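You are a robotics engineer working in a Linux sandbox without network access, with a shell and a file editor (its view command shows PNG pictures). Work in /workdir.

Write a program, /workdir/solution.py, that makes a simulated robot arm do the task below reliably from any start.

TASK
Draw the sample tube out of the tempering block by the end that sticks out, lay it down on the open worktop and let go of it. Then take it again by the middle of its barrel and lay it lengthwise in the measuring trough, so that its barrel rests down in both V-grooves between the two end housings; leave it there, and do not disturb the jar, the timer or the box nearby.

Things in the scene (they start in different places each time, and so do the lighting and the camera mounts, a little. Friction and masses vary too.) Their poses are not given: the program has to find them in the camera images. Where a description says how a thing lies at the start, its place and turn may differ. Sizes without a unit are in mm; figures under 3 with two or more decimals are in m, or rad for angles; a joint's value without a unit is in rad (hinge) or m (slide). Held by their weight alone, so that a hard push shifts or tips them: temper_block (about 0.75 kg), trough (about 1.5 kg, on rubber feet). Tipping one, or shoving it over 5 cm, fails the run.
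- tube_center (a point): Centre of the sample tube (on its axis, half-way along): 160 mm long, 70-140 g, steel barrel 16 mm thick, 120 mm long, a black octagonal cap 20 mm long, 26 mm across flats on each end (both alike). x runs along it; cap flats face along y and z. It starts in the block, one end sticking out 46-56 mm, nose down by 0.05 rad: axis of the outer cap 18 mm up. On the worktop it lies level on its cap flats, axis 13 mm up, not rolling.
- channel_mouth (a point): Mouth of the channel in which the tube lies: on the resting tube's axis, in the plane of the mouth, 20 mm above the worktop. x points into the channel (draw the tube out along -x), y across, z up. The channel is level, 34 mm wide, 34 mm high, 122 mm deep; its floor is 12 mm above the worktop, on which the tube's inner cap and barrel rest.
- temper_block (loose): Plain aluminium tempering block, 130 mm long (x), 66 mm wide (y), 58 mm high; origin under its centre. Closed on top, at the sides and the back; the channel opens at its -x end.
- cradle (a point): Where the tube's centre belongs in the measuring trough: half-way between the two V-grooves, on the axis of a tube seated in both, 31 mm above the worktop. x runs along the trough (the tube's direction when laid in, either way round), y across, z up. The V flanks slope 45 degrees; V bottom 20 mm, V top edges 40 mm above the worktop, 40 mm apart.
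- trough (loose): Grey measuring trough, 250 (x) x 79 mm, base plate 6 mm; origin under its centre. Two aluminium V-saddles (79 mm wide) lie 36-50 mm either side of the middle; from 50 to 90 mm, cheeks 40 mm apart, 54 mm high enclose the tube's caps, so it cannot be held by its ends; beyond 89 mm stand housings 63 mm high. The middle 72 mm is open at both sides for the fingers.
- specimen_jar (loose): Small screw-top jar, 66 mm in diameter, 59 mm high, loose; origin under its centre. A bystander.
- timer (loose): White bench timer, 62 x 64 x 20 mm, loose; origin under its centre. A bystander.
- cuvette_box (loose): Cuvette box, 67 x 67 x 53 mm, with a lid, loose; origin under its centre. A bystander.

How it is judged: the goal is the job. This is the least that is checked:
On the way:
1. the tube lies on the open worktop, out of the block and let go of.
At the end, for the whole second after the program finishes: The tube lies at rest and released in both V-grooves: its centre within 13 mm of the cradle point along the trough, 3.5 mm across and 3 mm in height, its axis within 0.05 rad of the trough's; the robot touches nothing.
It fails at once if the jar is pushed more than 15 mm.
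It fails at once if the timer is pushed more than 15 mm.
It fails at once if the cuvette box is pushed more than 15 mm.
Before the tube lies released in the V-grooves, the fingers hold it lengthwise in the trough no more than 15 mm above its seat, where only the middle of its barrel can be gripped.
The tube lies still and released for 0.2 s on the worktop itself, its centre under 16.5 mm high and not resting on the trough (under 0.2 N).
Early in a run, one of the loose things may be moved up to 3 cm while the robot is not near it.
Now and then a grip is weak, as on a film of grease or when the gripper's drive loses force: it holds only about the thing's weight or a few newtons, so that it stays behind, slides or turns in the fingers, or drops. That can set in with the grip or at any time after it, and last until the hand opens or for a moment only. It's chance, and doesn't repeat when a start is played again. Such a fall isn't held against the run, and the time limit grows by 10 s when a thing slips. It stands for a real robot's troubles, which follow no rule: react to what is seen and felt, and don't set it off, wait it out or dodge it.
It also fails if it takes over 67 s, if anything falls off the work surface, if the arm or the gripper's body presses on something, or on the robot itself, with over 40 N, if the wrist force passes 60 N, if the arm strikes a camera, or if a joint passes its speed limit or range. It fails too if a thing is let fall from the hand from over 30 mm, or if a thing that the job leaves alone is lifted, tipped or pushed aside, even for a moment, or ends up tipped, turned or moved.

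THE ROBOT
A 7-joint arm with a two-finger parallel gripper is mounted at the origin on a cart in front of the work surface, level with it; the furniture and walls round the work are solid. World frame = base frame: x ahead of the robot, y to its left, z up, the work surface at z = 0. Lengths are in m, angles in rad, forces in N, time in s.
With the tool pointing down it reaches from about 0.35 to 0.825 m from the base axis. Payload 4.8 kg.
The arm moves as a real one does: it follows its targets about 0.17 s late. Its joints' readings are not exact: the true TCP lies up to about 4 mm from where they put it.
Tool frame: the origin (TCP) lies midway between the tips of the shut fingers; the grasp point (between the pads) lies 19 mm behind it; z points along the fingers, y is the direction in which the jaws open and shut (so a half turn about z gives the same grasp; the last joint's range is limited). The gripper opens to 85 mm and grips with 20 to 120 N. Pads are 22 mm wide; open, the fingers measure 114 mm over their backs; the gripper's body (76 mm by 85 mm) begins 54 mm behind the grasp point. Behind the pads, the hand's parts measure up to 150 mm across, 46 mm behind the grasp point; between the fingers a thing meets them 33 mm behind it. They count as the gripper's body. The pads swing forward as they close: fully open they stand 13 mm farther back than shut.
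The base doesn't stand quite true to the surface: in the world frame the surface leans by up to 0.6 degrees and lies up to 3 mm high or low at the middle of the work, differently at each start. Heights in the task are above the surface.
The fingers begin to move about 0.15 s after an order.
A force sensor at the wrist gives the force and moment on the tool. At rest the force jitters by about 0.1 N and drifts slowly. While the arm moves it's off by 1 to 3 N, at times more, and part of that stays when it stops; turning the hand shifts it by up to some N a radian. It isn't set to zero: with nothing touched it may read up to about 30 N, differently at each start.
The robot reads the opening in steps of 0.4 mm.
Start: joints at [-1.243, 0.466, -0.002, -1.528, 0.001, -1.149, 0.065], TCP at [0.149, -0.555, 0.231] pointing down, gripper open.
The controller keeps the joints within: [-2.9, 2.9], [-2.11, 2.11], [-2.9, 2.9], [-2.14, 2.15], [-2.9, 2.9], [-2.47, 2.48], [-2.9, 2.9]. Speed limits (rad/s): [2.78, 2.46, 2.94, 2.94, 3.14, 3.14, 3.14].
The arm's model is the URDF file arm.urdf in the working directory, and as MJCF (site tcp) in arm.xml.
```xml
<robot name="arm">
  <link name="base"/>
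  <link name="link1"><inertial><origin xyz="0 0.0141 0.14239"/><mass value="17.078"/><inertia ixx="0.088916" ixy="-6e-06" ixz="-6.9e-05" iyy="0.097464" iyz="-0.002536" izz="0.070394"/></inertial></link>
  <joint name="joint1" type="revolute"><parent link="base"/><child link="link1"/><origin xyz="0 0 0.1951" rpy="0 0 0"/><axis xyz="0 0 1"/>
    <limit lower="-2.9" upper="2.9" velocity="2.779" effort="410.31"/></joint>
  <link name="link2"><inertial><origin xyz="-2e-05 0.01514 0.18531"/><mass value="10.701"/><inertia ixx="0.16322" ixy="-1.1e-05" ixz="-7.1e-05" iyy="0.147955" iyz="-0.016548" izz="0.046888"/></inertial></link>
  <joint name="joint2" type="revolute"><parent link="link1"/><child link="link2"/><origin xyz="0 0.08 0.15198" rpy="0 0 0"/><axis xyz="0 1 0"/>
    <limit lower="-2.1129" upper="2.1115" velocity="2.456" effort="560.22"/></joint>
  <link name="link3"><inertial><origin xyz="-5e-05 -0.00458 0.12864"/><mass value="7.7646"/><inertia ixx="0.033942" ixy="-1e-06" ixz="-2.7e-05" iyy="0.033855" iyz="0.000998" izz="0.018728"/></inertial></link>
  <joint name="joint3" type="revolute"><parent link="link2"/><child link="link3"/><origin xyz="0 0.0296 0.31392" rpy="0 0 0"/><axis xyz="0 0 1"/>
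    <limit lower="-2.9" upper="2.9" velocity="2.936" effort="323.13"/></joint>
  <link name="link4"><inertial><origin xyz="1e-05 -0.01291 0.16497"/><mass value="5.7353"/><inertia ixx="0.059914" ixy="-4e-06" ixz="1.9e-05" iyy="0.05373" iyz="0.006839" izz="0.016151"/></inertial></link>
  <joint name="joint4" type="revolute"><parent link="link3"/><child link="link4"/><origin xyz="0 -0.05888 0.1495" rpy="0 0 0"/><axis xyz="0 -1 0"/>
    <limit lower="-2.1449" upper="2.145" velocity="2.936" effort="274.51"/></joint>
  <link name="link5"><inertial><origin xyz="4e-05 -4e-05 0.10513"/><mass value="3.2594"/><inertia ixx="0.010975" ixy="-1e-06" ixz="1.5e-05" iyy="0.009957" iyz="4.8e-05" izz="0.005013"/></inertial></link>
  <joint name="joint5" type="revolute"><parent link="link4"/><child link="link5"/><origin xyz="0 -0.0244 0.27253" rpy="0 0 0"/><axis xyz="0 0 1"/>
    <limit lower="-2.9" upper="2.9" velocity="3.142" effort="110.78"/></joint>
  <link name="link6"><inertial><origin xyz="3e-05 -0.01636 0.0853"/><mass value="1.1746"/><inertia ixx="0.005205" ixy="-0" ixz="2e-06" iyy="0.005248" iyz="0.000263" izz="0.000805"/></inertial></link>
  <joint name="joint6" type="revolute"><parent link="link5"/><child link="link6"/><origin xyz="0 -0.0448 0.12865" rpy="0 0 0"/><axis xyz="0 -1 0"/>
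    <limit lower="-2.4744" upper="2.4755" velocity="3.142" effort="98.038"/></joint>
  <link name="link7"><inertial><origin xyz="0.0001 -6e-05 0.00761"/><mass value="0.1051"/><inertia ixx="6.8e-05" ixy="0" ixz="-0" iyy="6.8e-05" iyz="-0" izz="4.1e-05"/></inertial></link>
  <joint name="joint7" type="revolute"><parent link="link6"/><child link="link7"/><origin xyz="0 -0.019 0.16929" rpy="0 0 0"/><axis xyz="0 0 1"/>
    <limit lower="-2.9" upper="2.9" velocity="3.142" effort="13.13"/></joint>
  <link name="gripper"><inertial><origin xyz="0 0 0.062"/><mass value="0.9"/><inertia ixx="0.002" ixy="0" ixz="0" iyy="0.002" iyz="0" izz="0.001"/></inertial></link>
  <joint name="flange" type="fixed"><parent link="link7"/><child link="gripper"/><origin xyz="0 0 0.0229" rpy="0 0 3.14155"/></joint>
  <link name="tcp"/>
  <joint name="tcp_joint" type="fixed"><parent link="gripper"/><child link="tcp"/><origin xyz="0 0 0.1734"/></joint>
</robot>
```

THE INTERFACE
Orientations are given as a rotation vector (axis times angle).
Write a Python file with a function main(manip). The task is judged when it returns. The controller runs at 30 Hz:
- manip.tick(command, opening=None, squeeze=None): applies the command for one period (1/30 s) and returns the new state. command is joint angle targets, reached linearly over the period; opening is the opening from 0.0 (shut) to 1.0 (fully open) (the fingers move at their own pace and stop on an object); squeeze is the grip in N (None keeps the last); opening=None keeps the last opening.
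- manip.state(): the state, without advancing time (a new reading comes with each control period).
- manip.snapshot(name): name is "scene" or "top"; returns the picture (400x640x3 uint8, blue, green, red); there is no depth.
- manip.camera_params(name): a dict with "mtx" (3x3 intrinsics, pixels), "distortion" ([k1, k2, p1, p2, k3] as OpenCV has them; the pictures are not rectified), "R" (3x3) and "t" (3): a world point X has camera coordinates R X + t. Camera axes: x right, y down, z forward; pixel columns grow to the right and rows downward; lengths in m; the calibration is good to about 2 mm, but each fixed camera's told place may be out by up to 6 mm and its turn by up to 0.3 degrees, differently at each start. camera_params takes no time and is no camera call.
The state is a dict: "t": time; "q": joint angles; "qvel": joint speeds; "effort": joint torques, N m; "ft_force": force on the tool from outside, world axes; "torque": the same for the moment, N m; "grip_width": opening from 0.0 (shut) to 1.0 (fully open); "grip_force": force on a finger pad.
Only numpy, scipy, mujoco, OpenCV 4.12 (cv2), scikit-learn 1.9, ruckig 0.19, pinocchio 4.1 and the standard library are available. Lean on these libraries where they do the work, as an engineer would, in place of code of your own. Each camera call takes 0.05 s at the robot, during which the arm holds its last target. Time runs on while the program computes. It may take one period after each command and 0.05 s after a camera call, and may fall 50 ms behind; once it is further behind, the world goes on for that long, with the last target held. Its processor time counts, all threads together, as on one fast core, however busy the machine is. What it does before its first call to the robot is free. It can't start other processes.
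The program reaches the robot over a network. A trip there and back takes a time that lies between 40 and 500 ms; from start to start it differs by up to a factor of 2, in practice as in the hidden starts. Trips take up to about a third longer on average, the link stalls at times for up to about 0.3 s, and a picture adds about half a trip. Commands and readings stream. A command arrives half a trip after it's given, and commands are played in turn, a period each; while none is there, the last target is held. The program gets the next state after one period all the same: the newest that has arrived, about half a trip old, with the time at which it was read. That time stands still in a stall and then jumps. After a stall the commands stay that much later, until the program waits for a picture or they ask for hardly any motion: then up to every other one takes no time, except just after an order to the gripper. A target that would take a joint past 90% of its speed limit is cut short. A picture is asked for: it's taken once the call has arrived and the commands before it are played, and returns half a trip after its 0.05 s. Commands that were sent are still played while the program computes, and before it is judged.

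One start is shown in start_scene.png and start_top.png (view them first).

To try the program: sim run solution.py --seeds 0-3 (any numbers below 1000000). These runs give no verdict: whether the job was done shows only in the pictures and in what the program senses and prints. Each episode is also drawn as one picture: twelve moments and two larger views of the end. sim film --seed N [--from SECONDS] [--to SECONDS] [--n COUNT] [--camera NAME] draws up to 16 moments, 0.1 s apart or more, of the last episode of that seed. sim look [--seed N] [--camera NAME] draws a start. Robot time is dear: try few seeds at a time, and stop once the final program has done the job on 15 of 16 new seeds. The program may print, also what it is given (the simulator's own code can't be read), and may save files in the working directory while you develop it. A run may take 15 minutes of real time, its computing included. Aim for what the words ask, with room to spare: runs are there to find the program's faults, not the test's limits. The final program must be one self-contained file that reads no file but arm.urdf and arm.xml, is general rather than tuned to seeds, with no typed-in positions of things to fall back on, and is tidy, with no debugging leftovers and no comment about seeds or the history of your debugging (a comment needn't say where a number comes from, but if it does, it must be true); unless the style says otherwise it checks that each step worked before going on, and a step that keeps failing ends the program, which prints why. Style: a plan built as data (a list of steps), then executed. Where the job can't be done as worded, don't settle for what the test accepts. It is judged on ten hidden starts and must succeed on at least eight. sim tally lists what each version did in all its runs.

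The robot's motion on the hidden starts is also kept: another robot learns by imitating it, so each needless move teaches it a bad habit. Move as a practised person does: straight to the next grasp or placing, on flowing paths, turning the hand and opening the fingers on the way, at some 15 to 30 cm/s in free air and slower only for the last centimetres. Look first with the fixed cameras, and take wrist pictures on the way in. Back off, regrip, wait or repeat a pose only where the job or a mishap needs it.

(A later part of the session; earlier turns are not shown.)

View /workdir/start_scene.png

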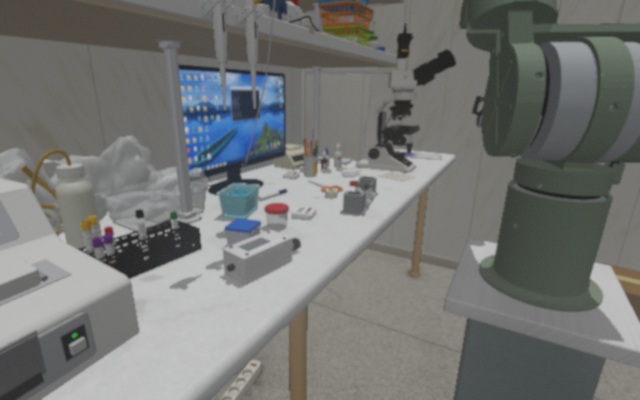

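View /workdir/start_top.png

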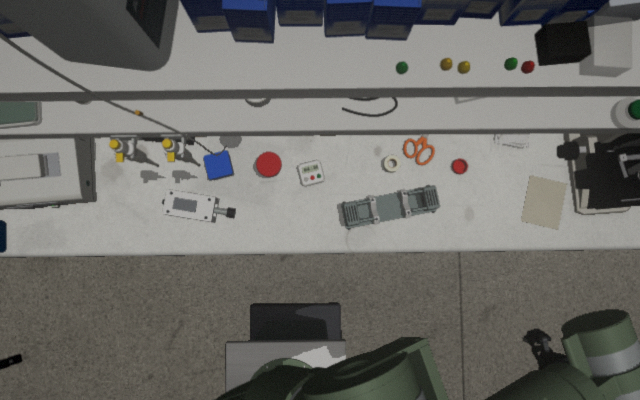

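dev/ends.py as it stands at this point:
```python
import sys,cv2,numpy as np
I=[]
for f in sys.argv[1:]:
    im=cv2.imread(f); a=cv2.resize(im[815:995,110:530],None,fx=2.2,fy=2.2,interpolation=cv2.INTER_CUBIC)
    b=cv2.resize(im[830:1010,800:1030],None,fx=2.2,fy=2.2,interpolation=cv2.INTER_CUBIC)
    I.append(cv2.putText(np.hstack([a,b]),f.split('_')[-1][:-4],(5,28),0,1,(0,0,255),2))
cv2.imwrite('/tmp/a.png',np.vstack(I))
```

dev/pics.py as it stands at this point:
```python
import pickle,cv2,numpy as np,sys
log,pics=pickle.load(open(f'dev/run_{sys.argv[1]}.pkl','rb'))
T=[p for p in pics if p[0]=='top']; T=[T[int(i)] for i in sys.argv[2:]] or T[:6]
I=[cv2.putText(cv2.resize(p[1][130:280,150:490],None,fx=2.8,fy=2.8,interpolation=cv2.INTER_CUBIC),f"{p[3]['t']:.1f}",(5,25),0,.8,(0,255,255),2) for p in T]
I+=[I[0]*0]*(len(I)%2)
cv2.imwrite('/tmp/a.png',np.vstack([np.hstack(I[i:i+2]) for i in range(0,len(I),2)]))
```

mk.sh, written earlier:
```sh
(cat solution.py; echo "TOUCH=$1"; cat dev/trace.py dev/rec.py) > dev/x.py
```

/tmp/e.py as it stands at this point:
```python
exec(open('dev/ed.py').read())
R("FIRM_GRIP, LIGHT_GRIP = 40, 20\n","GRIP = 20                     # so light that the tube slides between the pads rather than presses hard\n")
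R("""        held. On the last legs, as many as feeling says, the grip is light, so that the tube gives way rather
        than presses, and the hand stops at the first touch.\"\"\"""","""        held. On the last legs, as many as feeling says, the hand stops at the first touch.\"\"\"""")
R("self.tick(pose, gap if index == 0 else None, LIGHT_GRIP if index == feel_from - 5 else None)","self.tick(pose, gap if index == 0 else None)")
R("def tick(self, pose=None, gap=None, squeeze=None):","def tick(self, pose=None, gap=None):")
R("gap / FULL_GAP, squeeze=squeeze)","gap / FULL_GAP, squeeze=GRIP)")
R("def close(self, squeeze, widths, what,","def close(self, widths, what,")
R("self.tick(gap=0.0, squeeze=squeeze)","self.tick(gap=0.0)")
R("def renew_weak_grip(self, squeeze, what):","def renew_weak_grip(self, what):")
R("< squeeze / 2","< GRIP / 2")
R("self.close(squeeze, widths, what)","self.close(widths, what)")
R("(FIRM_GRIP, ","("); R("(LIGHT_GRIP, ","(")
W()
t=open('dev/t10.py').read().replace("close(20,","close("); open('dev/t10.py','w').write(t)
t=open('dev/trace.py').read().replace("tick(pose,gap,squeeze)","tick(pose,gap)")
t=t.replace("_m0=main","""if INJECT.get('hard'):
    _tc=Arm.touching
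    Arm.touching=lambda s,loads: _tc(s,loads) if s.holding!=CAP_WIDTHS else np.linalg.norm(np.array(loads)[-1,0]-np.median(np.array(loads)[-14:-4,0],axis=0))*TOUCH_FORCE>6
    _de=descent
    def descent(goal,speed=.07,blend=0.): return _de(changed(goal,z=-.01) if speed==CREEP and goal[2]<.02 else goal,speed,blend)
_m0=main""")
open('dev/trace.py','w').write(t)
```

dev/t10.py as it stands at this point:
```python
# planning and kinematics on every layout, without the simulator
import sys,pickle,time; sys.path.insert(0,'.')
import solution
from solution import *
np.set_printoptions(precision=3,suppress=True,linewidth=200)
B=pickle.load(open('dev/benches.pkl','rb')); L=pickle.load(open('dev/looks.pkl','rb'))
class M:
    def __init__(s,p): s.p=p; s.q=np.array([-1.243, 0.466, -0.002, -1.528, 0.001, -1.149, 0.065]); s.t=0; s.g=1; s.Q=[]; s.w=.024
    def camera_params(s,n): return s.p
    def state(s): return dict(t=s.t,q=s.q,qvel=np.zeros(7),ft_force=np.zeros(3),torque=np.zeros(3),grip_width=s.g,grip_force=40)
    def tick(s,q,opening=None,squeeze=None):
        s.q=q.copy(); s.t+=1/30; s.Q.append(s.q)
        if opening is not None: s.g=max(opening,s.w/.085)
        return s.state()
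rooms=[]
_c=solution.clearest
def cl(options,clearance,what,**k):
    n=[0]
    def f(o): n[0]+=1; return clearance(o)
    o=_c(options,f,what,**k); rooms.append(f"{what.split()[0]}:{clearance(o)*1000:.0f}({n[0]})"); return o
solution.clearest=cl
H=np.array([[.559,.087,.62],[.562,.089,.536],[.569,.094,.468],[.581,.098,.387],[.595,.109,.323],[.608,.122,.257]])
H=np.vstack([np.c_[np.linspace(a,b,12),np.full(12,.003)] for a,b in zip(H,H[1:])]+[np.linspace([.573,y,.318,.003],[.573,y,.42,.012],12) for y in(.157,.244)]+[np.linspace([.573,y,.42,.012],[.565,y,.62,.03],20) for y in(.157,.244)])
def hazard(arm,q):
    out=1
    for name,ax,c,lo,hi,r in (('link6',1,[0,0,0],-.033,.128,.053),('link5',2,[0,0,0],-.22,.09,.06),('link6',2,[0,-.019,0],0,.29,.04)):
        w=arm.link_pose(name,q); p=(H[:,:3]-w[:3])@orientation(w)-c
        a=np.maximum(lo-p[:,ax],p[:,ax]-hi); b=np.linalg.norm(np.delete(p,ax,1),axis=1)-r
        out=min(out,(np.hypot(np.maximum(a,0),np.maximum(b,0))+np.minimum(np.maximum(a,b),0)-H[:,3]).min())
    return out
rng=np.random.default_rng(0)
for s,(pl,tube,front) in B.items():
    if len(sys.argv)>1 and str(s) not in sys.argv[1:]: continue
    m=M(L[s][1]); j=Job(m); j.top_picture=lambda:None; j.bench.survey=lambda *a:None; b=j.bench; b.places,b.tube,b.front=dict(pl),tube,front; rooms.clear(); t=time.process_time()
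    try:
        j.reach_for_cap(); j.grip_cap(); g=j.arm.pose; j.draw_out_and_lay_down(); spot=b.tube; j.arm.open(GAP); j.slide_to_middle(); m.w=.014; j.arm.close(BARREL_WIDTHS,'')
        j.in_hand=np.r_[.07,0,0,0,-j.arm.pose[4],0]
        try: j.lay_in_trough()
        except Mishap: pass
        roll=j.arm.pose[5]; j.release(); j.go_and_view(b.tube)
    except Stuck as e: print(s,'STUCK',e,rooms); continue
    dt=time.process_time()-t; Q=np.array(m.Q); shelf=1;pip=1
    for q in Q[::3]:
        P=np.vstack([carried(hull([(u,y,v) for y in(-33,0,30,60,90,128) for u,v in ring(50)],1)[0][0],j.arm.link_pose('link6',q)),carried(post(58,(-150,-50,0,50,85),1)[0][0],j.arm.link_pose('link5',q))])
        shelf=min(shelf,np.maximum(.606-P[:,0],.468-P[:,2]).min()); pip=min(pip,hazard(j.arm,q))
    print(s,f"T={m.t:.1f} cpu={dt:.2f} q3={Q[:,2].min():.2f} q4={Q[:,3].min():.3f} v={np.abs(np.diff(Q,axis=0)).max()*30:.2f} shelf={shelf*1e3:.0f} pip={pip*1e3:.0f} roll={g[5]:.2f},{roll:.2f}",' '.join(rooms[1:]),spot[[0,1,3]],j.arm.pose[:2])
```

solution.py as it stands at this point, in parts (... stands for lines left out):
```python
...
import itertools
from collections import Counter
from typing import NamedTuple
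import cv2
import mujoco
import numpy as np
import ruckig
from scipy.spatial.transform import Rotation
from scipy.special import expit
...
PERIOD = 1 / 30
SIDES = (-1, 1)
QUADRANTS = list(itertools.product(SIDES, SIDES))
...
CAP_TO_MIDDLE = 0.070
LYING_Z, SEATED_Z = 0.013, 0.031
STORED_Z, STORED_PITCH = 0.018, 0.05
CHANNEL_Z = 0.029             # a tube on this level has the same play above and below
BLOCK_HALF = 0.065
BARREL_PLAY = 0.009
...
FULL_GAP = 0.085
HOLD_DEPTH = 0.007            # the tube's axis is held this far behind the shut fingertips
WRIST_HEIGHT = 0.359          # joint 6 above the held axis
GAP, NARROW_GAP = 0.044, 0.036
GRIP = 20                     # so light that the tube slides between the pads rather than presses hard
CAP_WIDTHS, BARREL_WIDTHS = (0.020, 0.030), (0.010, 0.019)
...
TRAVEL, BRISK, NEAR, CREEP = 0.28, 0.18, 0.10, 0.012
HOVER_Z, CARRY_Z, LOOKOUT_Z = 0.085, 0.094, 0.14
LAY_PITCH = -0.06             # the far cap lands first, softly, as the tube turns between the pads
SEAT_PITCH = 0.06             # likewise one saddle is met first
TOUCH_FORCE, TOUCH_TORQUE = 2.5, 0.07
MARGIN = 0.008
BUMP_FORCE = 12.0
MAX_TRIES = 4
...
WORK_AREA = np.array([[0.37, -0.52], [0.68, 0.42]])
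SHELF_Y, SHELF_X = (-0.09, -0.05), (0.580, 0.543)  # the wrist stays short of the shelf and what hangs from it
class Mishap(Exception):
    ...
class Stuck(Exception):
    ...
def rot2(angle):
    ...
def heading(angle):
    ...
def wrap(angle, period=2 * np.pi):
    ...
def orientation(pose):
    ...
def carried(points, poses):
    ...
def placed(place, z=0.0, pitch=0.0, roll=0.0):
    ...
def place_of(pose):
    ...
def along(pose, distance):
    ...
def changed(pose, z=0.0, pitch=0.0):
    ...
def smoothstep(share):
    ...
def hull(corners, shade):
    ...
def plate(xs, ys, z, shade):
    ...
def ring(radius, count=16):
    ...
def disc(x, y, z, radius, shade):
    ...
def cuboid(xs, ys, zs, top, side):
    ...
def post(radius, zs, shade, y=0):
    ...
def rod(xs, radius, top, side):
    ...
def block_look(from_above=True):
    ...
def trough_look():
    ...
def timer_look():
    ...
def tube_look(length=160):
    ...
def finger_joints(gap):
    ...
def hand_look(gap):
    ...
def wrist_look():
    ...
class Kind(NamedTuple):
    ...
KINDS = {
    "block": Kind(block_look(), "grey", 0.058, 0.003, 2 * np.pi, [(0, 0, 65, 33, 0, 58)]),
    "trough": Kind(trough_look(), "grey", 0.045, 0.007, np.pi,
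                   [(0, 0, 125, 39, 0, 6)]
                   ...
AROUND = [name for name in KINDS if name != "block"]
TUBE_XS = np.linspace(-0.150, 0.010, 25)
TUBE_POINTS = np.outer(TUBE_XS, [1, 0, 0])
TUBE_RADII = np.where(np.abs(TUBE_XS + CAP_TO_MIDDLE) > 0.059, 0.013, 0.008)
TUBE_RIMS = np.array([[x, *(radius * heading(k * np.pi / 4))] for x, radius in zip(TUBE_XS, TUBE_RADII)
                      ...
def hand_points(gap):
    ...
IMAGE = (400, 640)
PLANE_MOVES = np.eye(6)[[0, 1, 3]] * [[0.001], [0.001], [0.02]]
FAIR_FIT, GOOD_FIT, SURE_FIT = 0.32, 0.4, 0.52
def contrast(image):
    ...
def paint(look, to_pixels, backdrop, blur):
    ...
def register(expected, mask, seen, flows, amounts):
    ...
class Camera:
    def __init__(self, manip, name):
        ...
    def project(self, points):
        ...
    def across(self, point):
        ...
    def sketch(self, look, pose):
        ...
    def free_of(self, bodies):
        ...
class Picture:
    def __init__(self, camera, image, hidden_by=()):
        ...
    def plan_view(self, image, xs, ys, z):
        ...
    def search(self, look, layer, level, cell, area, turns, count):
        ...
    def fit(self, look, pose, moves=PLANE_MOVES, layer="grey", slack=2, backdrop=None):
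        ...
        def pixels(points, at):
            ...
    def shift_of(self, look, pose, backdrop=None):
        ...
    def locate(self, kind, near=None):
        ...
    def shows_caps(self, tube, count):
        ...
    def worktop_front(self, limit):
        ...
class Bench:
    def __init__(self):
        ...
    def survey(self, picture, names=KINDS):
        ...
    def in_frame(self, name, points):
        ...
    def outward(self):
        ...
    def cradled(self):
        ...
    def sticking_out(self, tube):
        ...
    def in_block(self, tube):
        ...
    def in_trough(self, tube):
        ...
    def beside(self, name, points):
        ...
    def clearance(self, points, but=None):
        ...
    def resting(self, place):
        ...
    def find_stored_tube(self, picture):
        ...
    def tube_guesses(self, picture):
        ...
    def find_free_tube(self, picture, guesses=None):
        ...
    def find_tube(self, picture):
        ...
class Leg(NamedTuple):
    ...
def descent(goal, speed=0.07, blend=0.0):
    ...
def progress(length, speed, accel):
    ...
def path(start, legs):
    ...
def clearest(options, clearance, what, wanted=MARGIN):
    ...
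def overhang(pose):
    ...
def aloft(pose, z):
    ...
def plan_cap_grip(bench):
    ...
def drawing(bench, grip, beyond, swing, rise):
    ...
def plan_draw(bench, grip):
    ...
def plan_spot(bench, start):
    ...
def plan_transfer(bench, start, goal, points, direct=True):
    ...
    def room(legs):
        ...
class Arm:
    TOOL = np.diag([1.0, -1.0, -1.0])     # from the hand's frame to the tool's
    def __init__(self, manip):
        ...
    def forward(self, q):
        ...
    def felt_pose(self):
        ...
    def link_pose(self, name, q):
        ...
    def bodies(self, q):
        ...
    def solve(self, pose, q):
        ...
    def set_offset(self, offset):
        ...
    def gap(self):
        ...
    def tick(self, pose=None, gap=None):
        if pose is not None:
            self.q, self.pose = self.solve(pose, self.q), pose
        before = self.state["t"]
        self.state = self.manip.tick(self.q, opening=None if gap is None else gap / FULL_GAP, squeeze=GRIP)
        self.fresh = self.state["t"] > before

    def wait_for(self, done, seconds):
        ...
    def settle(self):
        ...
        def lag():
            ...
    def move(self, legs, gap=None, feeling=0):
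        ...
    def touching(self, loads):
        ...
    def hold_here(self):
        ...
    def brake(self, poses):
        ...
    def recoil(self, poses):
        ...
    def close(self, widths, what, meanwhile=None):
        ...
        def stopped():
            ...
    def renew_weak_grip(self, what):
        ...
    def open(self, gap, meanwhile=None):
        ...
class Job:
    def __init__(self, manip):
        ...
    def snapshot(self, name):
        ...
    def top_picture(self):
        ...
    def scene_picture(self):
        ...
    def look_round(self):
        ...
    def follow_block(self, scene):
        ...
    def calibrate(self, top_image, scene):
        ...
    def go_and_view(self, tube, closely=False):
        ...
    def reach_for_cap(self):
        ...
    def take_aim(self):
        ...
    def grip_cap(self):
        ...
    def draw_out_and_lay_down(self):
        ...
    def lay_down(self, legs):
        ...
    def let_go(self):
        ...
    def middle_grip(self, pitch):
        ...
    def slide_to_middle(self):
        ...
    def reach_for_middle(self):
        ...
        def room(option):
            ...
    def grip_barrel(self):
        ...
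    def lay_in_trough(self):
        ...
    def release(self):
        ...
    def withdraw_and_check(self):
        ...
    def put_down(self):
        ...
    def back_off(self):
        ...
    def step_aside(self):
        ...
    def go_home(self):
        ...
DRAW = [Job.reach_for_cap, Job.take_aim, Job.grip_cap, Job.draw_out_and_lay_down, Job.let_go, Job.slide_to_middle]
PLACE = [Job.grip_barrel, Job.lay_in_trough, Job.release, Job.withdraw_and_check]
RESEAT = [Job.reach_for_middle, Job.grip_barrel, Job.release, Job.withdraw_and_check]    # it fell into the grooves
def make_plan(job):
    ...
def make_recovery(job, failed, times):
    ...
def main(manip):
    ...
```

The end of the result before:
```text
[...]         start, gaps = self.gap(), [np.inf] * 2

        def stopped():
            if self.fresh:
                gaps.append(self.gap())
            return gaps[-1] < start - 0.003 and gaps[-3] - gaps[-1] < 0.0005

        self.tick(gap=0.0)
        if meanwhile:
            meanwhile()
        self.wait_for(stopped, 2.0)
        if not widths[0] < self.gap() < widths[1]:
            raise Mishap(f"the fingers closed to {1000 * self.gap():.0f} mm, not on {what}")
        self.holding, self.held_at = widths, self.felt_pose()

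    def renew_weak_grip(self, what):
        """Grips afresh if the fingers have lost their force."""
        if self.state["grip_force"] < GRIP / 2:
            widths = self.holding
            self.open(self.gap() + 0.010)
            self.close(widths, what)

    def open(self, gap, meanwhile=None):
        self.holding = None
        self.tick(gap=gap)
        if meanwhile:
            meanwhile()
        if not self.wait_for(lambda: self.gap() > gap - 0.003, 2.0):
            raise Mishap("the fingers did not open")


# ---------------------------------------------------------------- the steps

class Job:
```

```bash
cd /workdir && cat > /tmp/e.py <<'E'
exec(open('dev/ed.py').read())
R("""        self.state = self.manip.tick(self.q, opening=None if gap is None else gap / FULL_GAP, squeeze=GRIP)
""","""        order = {} if gap is None else {"opening": gap / FULL_GAP, "squeeze": GRIP}
        self.state = self.manip.tick(self.q, **order)
""")
W()
E
python /tmp/e.py; md5sum solution.py; sim run solution.py --seeds 200-203 | grep -v drawn; python dev/ends.py $(ls pics/film_*_20[0-3].png | sort -t_ -k3)
```

View /tmp/a.png

```text
72c44e9a2dd0672cfd2ef5165e09d202  solution.py
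seed 200: ran (18.48 s, 0.34 s of it while the program computed)
  peaks (forces smoothed over 0.04 s; joint_speed as a share of its limit): {'wrist_N': 7.52, 'joint_speed': 0.36}
  printed:
    The tube lies in the V-grooves.
seed 201: ran (18.52 s, 0.47 s of it while the program computed)
  peaks (forces smoothed over 0.04 s; joint_speed as a share of its limit): {'wrist_N': 4.76, 'joint_speed': 0.29}
  printed:
    The tube lies in the V-grooves.
seed 202: ran (18.69 s, 0.41 s of it while the program computed)
  peaks (forces smoothed over 0.04 s; joint_speed as a share of its limit): {'wrist_N': 9.76, 'joint_speed': 0.4}
  printed:
    The tube lies in the V-grooves.
seed 203: ran (18.07 s, 0.45 s of it while the program computed)
  peaks (forces smoothed over 0.04 s; joint_speed as a share of its limit): {'wrist_N': 5.19, 'joint_speed': 0.34}
  printed:
    The tube lies in the V-grooves.
4 run
```

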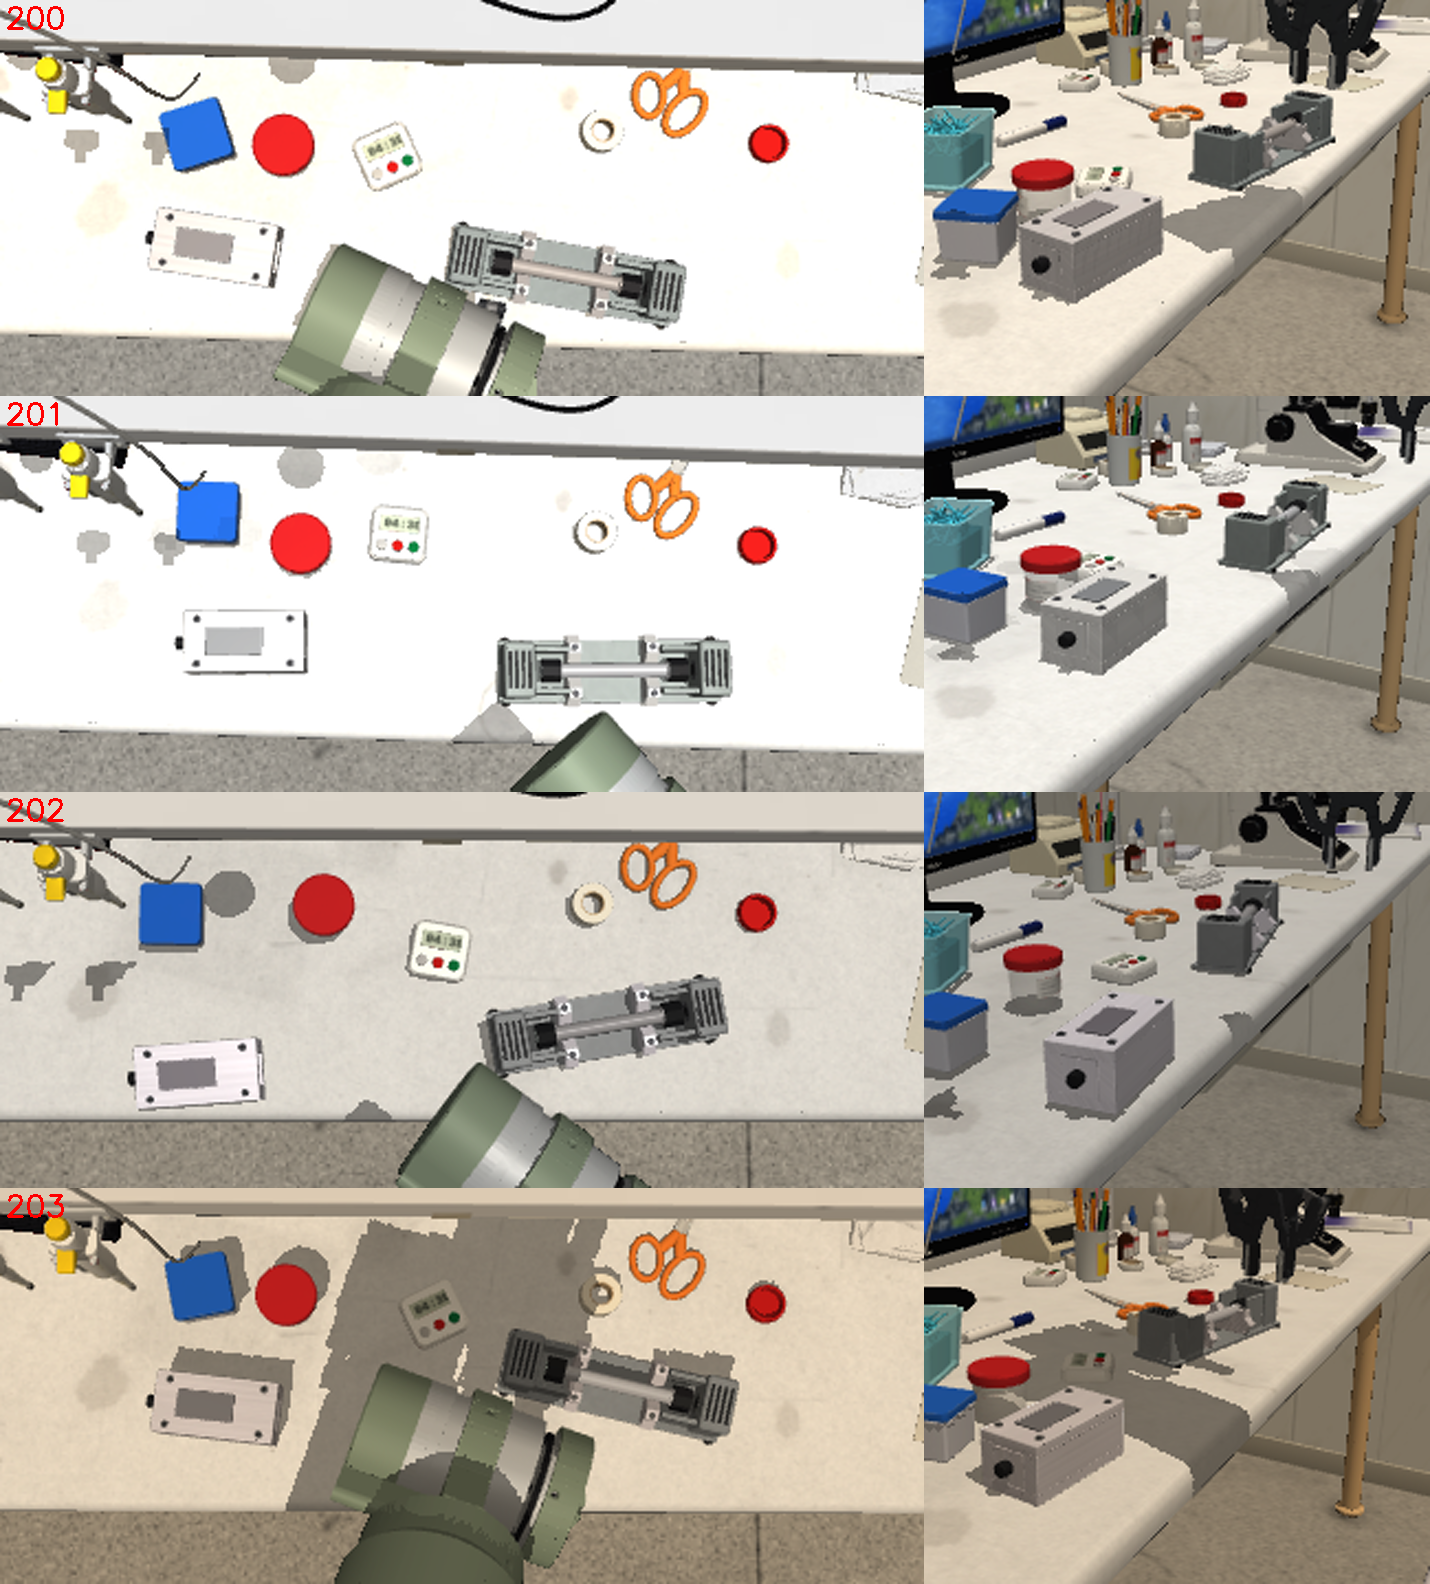

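```bash
cd /workdir && sim run solution.py --seeds 204-209 | grep -v drawn; python dev/ends.py $(ls pics/film_*_20[4-9].png | sort -t_ -k3)
```

View /tmp/a.png

```text
seed 204: ran (20.99 s, 0.6 s of it while the program computed)
  peaks (forces smoothed over 0.04 s; joint_speed as a share of its limit): {'wrist_N': 13.76, 'joint_speed': 0.45}
  printed:
    The tube lies in the V-grooves.
seed 205: ran (7.39 s, 0.55 s of it while the program computed)
  peaks (forces smoothed over 0.04 s; joint_speed as a share of its limit): {'wrist_N': 3.52, 'joint_speed': 0.34}
  printed:
    Giving up at draw_out_and_lay_down: there is no room to lay the tube down.
seed 206: ran (23.27 s, 0.54 s of it while the program computed)
  peaks (forces smoothed over 0.04 s; joint_speed as a share of its limit): {'wrist_N': 7.46, 'joint_speed': 0.38}
  printed:
    lay_in_trough: the tube slipped out of the fingers
    The tube lies in the V-grooves.
seed 207: ran (19.05 s, 0.79 s of it while the program computed)
  peaks (forces smoothed over 0.04 s; joint_speed as a share of its limit): {'wrist_N': 5.6, 'joint_speed': 0.38}
  printed:
    The tube lies in the V-grooves.
seed 208: ran (18.12 s, 0.48 s of it while the program computed)
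  peaks (forces smoothed over 0.04 s; joint_speed as a share of its limit): {'wrist_N': 7.72, 'joint_speed': 0.36}
  printed:
    The tube lies in the V-grooves.
seed 209: ran (18.79 s, 0.43 s of it while the program computed)
  peaks (forces smoothed over 0.04 s; joint_speed as a share of its limit): {'wrist_N': 6.47, 'joint_speed': 0.47}
  printed:
    The tube lies in the V-grooves.
6 run
```

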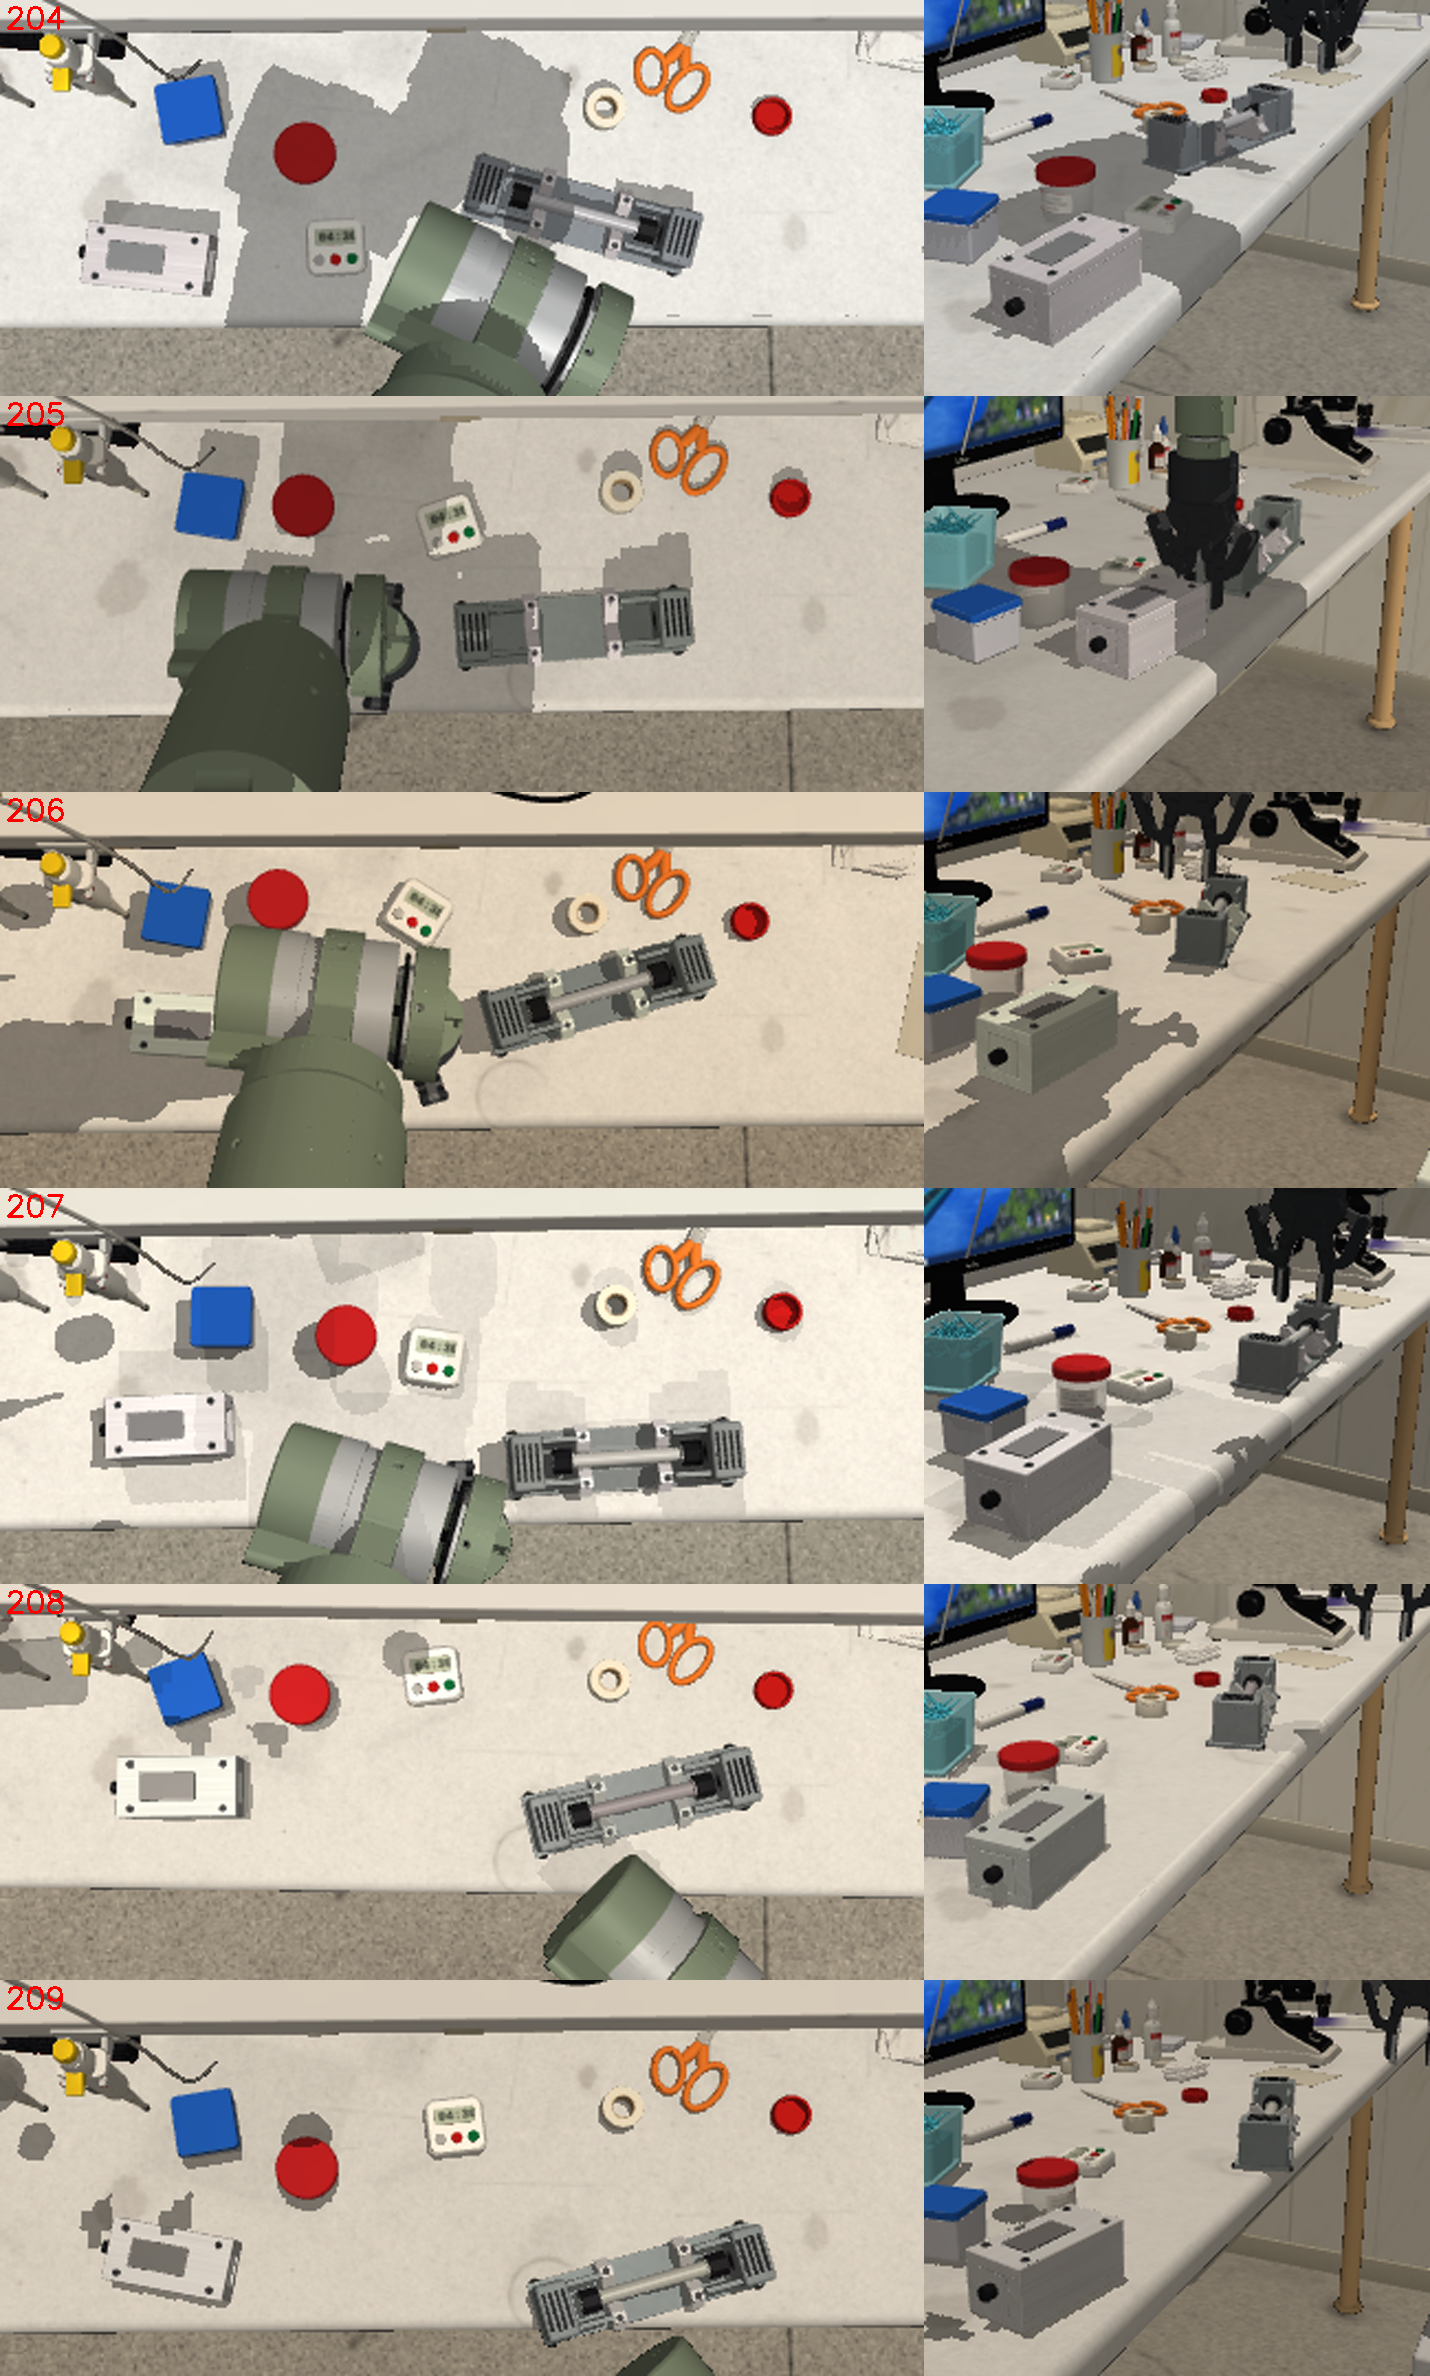

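```bash
cd /workdir && sh dev/mk.sh 0 && sim run dev/x.py --seeds 205; export OMP_NUM_THREADS=1 OPENBLAS_NUM_THREADS=1; python dev/pics.py 20; python - <<'E'
import sys,pickle; sys.path.insert(0,'.')
from solution import *
np.set_printoptions(precision=3,suppress=True,linewidth=200)
class M:
    def __init__(s,p,st): s.p=p; s.s=st
    def camera_params(s,n): return s.p
    def state(s): return s.s
log,pics=pickle.load(open('dev/run_20.pkl','rb')); T=[p for p in pics if p[0]=='top']; b=Bench()
for i,p in enumerate(T):
    m=M(p[2],p[3]); pic=Picture(Camera(m,'top'),p[1],Arm(m).bodies(p[3]['q'])); b.survey(pic,KINDS if i==0 else AROUND)
    if i==0: b.tube=b.find_tube(pic)
print(b.places,b.tube,b.front)
B=pickle.load(open('dev/benches.pkl','rb')); L=pickle.load(open('dev/looks.pkl','rb')); print(type(L))
B[205]=(b.places,b.tube,b.front); pickle.dump(B,open('dev/benches.pkl','wb'))
grip,gap=plan_cap_grip(b); leg=plan_draw(b,grip); print(leg.via[-1])
pts=np.vstack([hand_points(0.026), carried(TUBE_RIMS, np.r_[0,0,0,0,.05,0])]); print(b.clearance(carried(pts,leg.via),'block'))
for n in KINDS:
    P=np.array([v[0][n] for k,v in B.items()]); print(n,P.min(0),P.max(0))
E
```

View /tmp/a.png

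```text
seed 205: ran (7.32 s, 0.42 s of it while the program computed)
  peaks (forces smoothed over 0.04 s; joint_speed as a share of its limit): {'wrist_N': 3.53, 'joint_speed': 0.34}
  printed:
       shift 0.39 [-1.3  3.3]
       fit calibrate 0.73 [-0.3  2.   0.   0. ]
       shift 0.78 [-3.4  5. ]
       offset [-0.1 -2.1 -2.6]
       moved trough [-7.9 17.9 -2.5]
    Giving up at draw_out_and_lay_down: there is no room to lay the tube down.
       end t=5.9
    saved 20
seed 205 drawn, picture: /workdir/pics/film_42_205.png
1 run
{'block': array([0.46 , 0.075, 1.45 ]), 'trough': array([ 0.472, -0.232,  1.635]), 'jar': array([0.603, 0.054, 0.   ]), 'box': array([0.604, 0.155, 1.397]), 'timer': array([ 0.583, -0.102,  5.007])} [ 0.448 -0.032  0.018 -1.691  0.05   0.   ] 0.38046041768267985
<class 'dict'>
[ 0.392 -0.137  0.074 -2.021 -0.38   0.   ]
0.01273029473955466
block [0.439 0.058 1.378] [0.518 0.245 1.765]
trough [ 0.444 -0.372  1.275] [ 0.534 -0.207  1.86 ]
jar [ 0.455 -0.037  0.   ] [0.655 0.093 0.   ]
box [ 0.602  0.127 -0.125] [0.643 0.198 1.428]
timer [ 0.581 -0.113  3.954] [ 0.648 -0.017  5.488]
```

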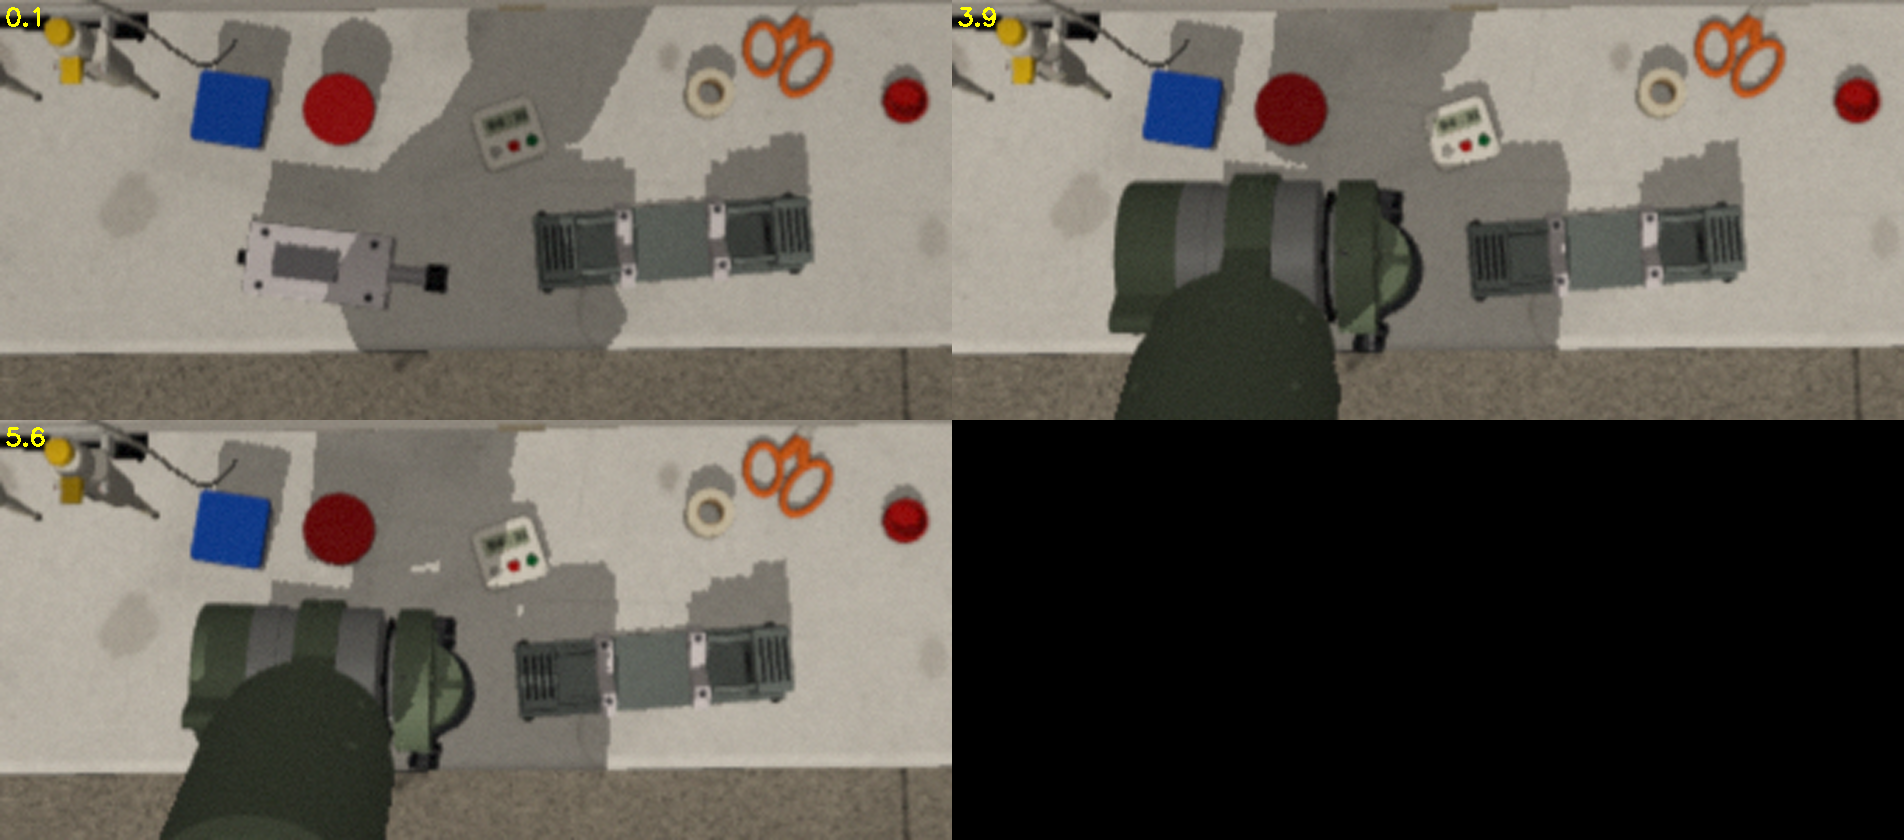

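```bash
cd /workdir && export OMP_NUM_THREADS=1 OPENBLAS_NUM_THREADS=1; cp solution.py dev/sol_v8.py; python - <<'E'
import pickle,numpy as np,sys
sys.path.insert(0,'.')
from solution import *
B=pickle.load(open('dev/benches.pkl','rb')); V=list(B.values()); rng=np.random.default_rng(1); out={}
def outline(n,p):
    s=np.array(KINDS[n].solids[0])/1000
    pts=np.array([[s[2]*u,s[3]*v] for u in np.linspace(-1,1,13) for v in np.linspace(-1,1,7)])
    if n=='jar': pts=np.array(ring(.033))
    return pts@rot2(p[2]).T+p[:2]
def gaps(pl,tube):
    b=Bench(); b.places=pl; g=min(b.beside(a,outline(c,pl[c]))[0].min() for a in pl for c in pl if a!=c)
    e=min(b.beside(a,along(tube,.01))[0].min() for a in pl if a!='block'); return g,e
G=np.array([gaps(v[0],v[1]) for v in V]); print(np.sort(G,0)[:5])
k=1000
while len(out)<400:
    pl={n:V[rng.integers(len(V))][0][n]+rng.normal(0,[.006,.006,.03]) for n in KINDS}
    if rng.random()<.08: pl[rng.choice(['jar','timer'])][:2]=rng.uniform([.44,-.12],[.56,.03])
    bl=pl['block']; o=wrap(bl[2]+np.pi); tube=placed([*(bl[:2]+(.065+rng.uniform(.036,.046))*heading(o)),o],.018,.05)
    g,e=gaps(pl,tube)
    if g<.02 or e<.04: continue
    pl['trough'][:2]+=rng.uniform(.015,.03)*heading(rng.uniform(0,7))
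    if gaps(pl,tube)[0]<.008: continue
    out[k]=(pl,tube,rng.uniform(.38,.4)); k+=1
pickle.dump(out,open('dev/synth.pkl','wb'))
t=open('dev/t10.py').read()
t=t.replace("L=pickle","import os\nif os.environ.get('SYN'): B=dict(list(pickle.load(open('dev/synth.pkl','rb')).items())[int(os.environ['SYN'])-1::4])\nL=pickle").replace(")); import",")); import").replace("M(L[s][1])","M(L[s if s in L else 0][1])").replace("'rb')); import os","'rb'))\nimport os")
t=t.replace('v={np.abs','q7={Q[:,6].max():.2f} v={np.abs')
open('dev/t10.py','w').write(t)
E
nproc; for i in 1 2 3 4; do SYN=$i python dev/t10.py > /tmp/s$i.txt 2>&1 & done; wait; cat /tmp/s?.txt > /tmp/s.txt; grep -c T= /tmp/s.txt; grep -v T= /tmp/s.txt | cut -c1-160
```

```text
[[0.01676194 0.04723437]
 [0.02054987 0.04806448]
 [0.02076183 0.04936557]
 [0.02118855 0.0497218 ]
 [0.02167269 0.05335203]]
1
393
1064 STUCK there is no room to lay the tube down ['grip:50(1)', 'grip:50(1)', 'draw:4(63)']
1380 STUCK there is no room to lay the tube down ['grip:5(8)', 'grip:5(8)', 'draw:5(63)']
1141 STUCK there is no room to lay the tube down ['grip:40(1)', 'grip:40(1)', 'draw:9(18)']
1225 STUCK there is no room to lay the tube down ['grip:34(1)', 'grip:34(1)', 'draw:14(46)']
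1238 STUCK there is no room to draw the tube out ['grip:33(1)', 'grip:33(1)']
1159 STUCK there is no room to lay the tube down ['grip:7(8)', 'grip:7(8)', 'draw:7(63)']
1175 STUCK there is no room to lay the tube down ['grip:32(1)', 'grip:32(1)', 'draw:3(63)']
```

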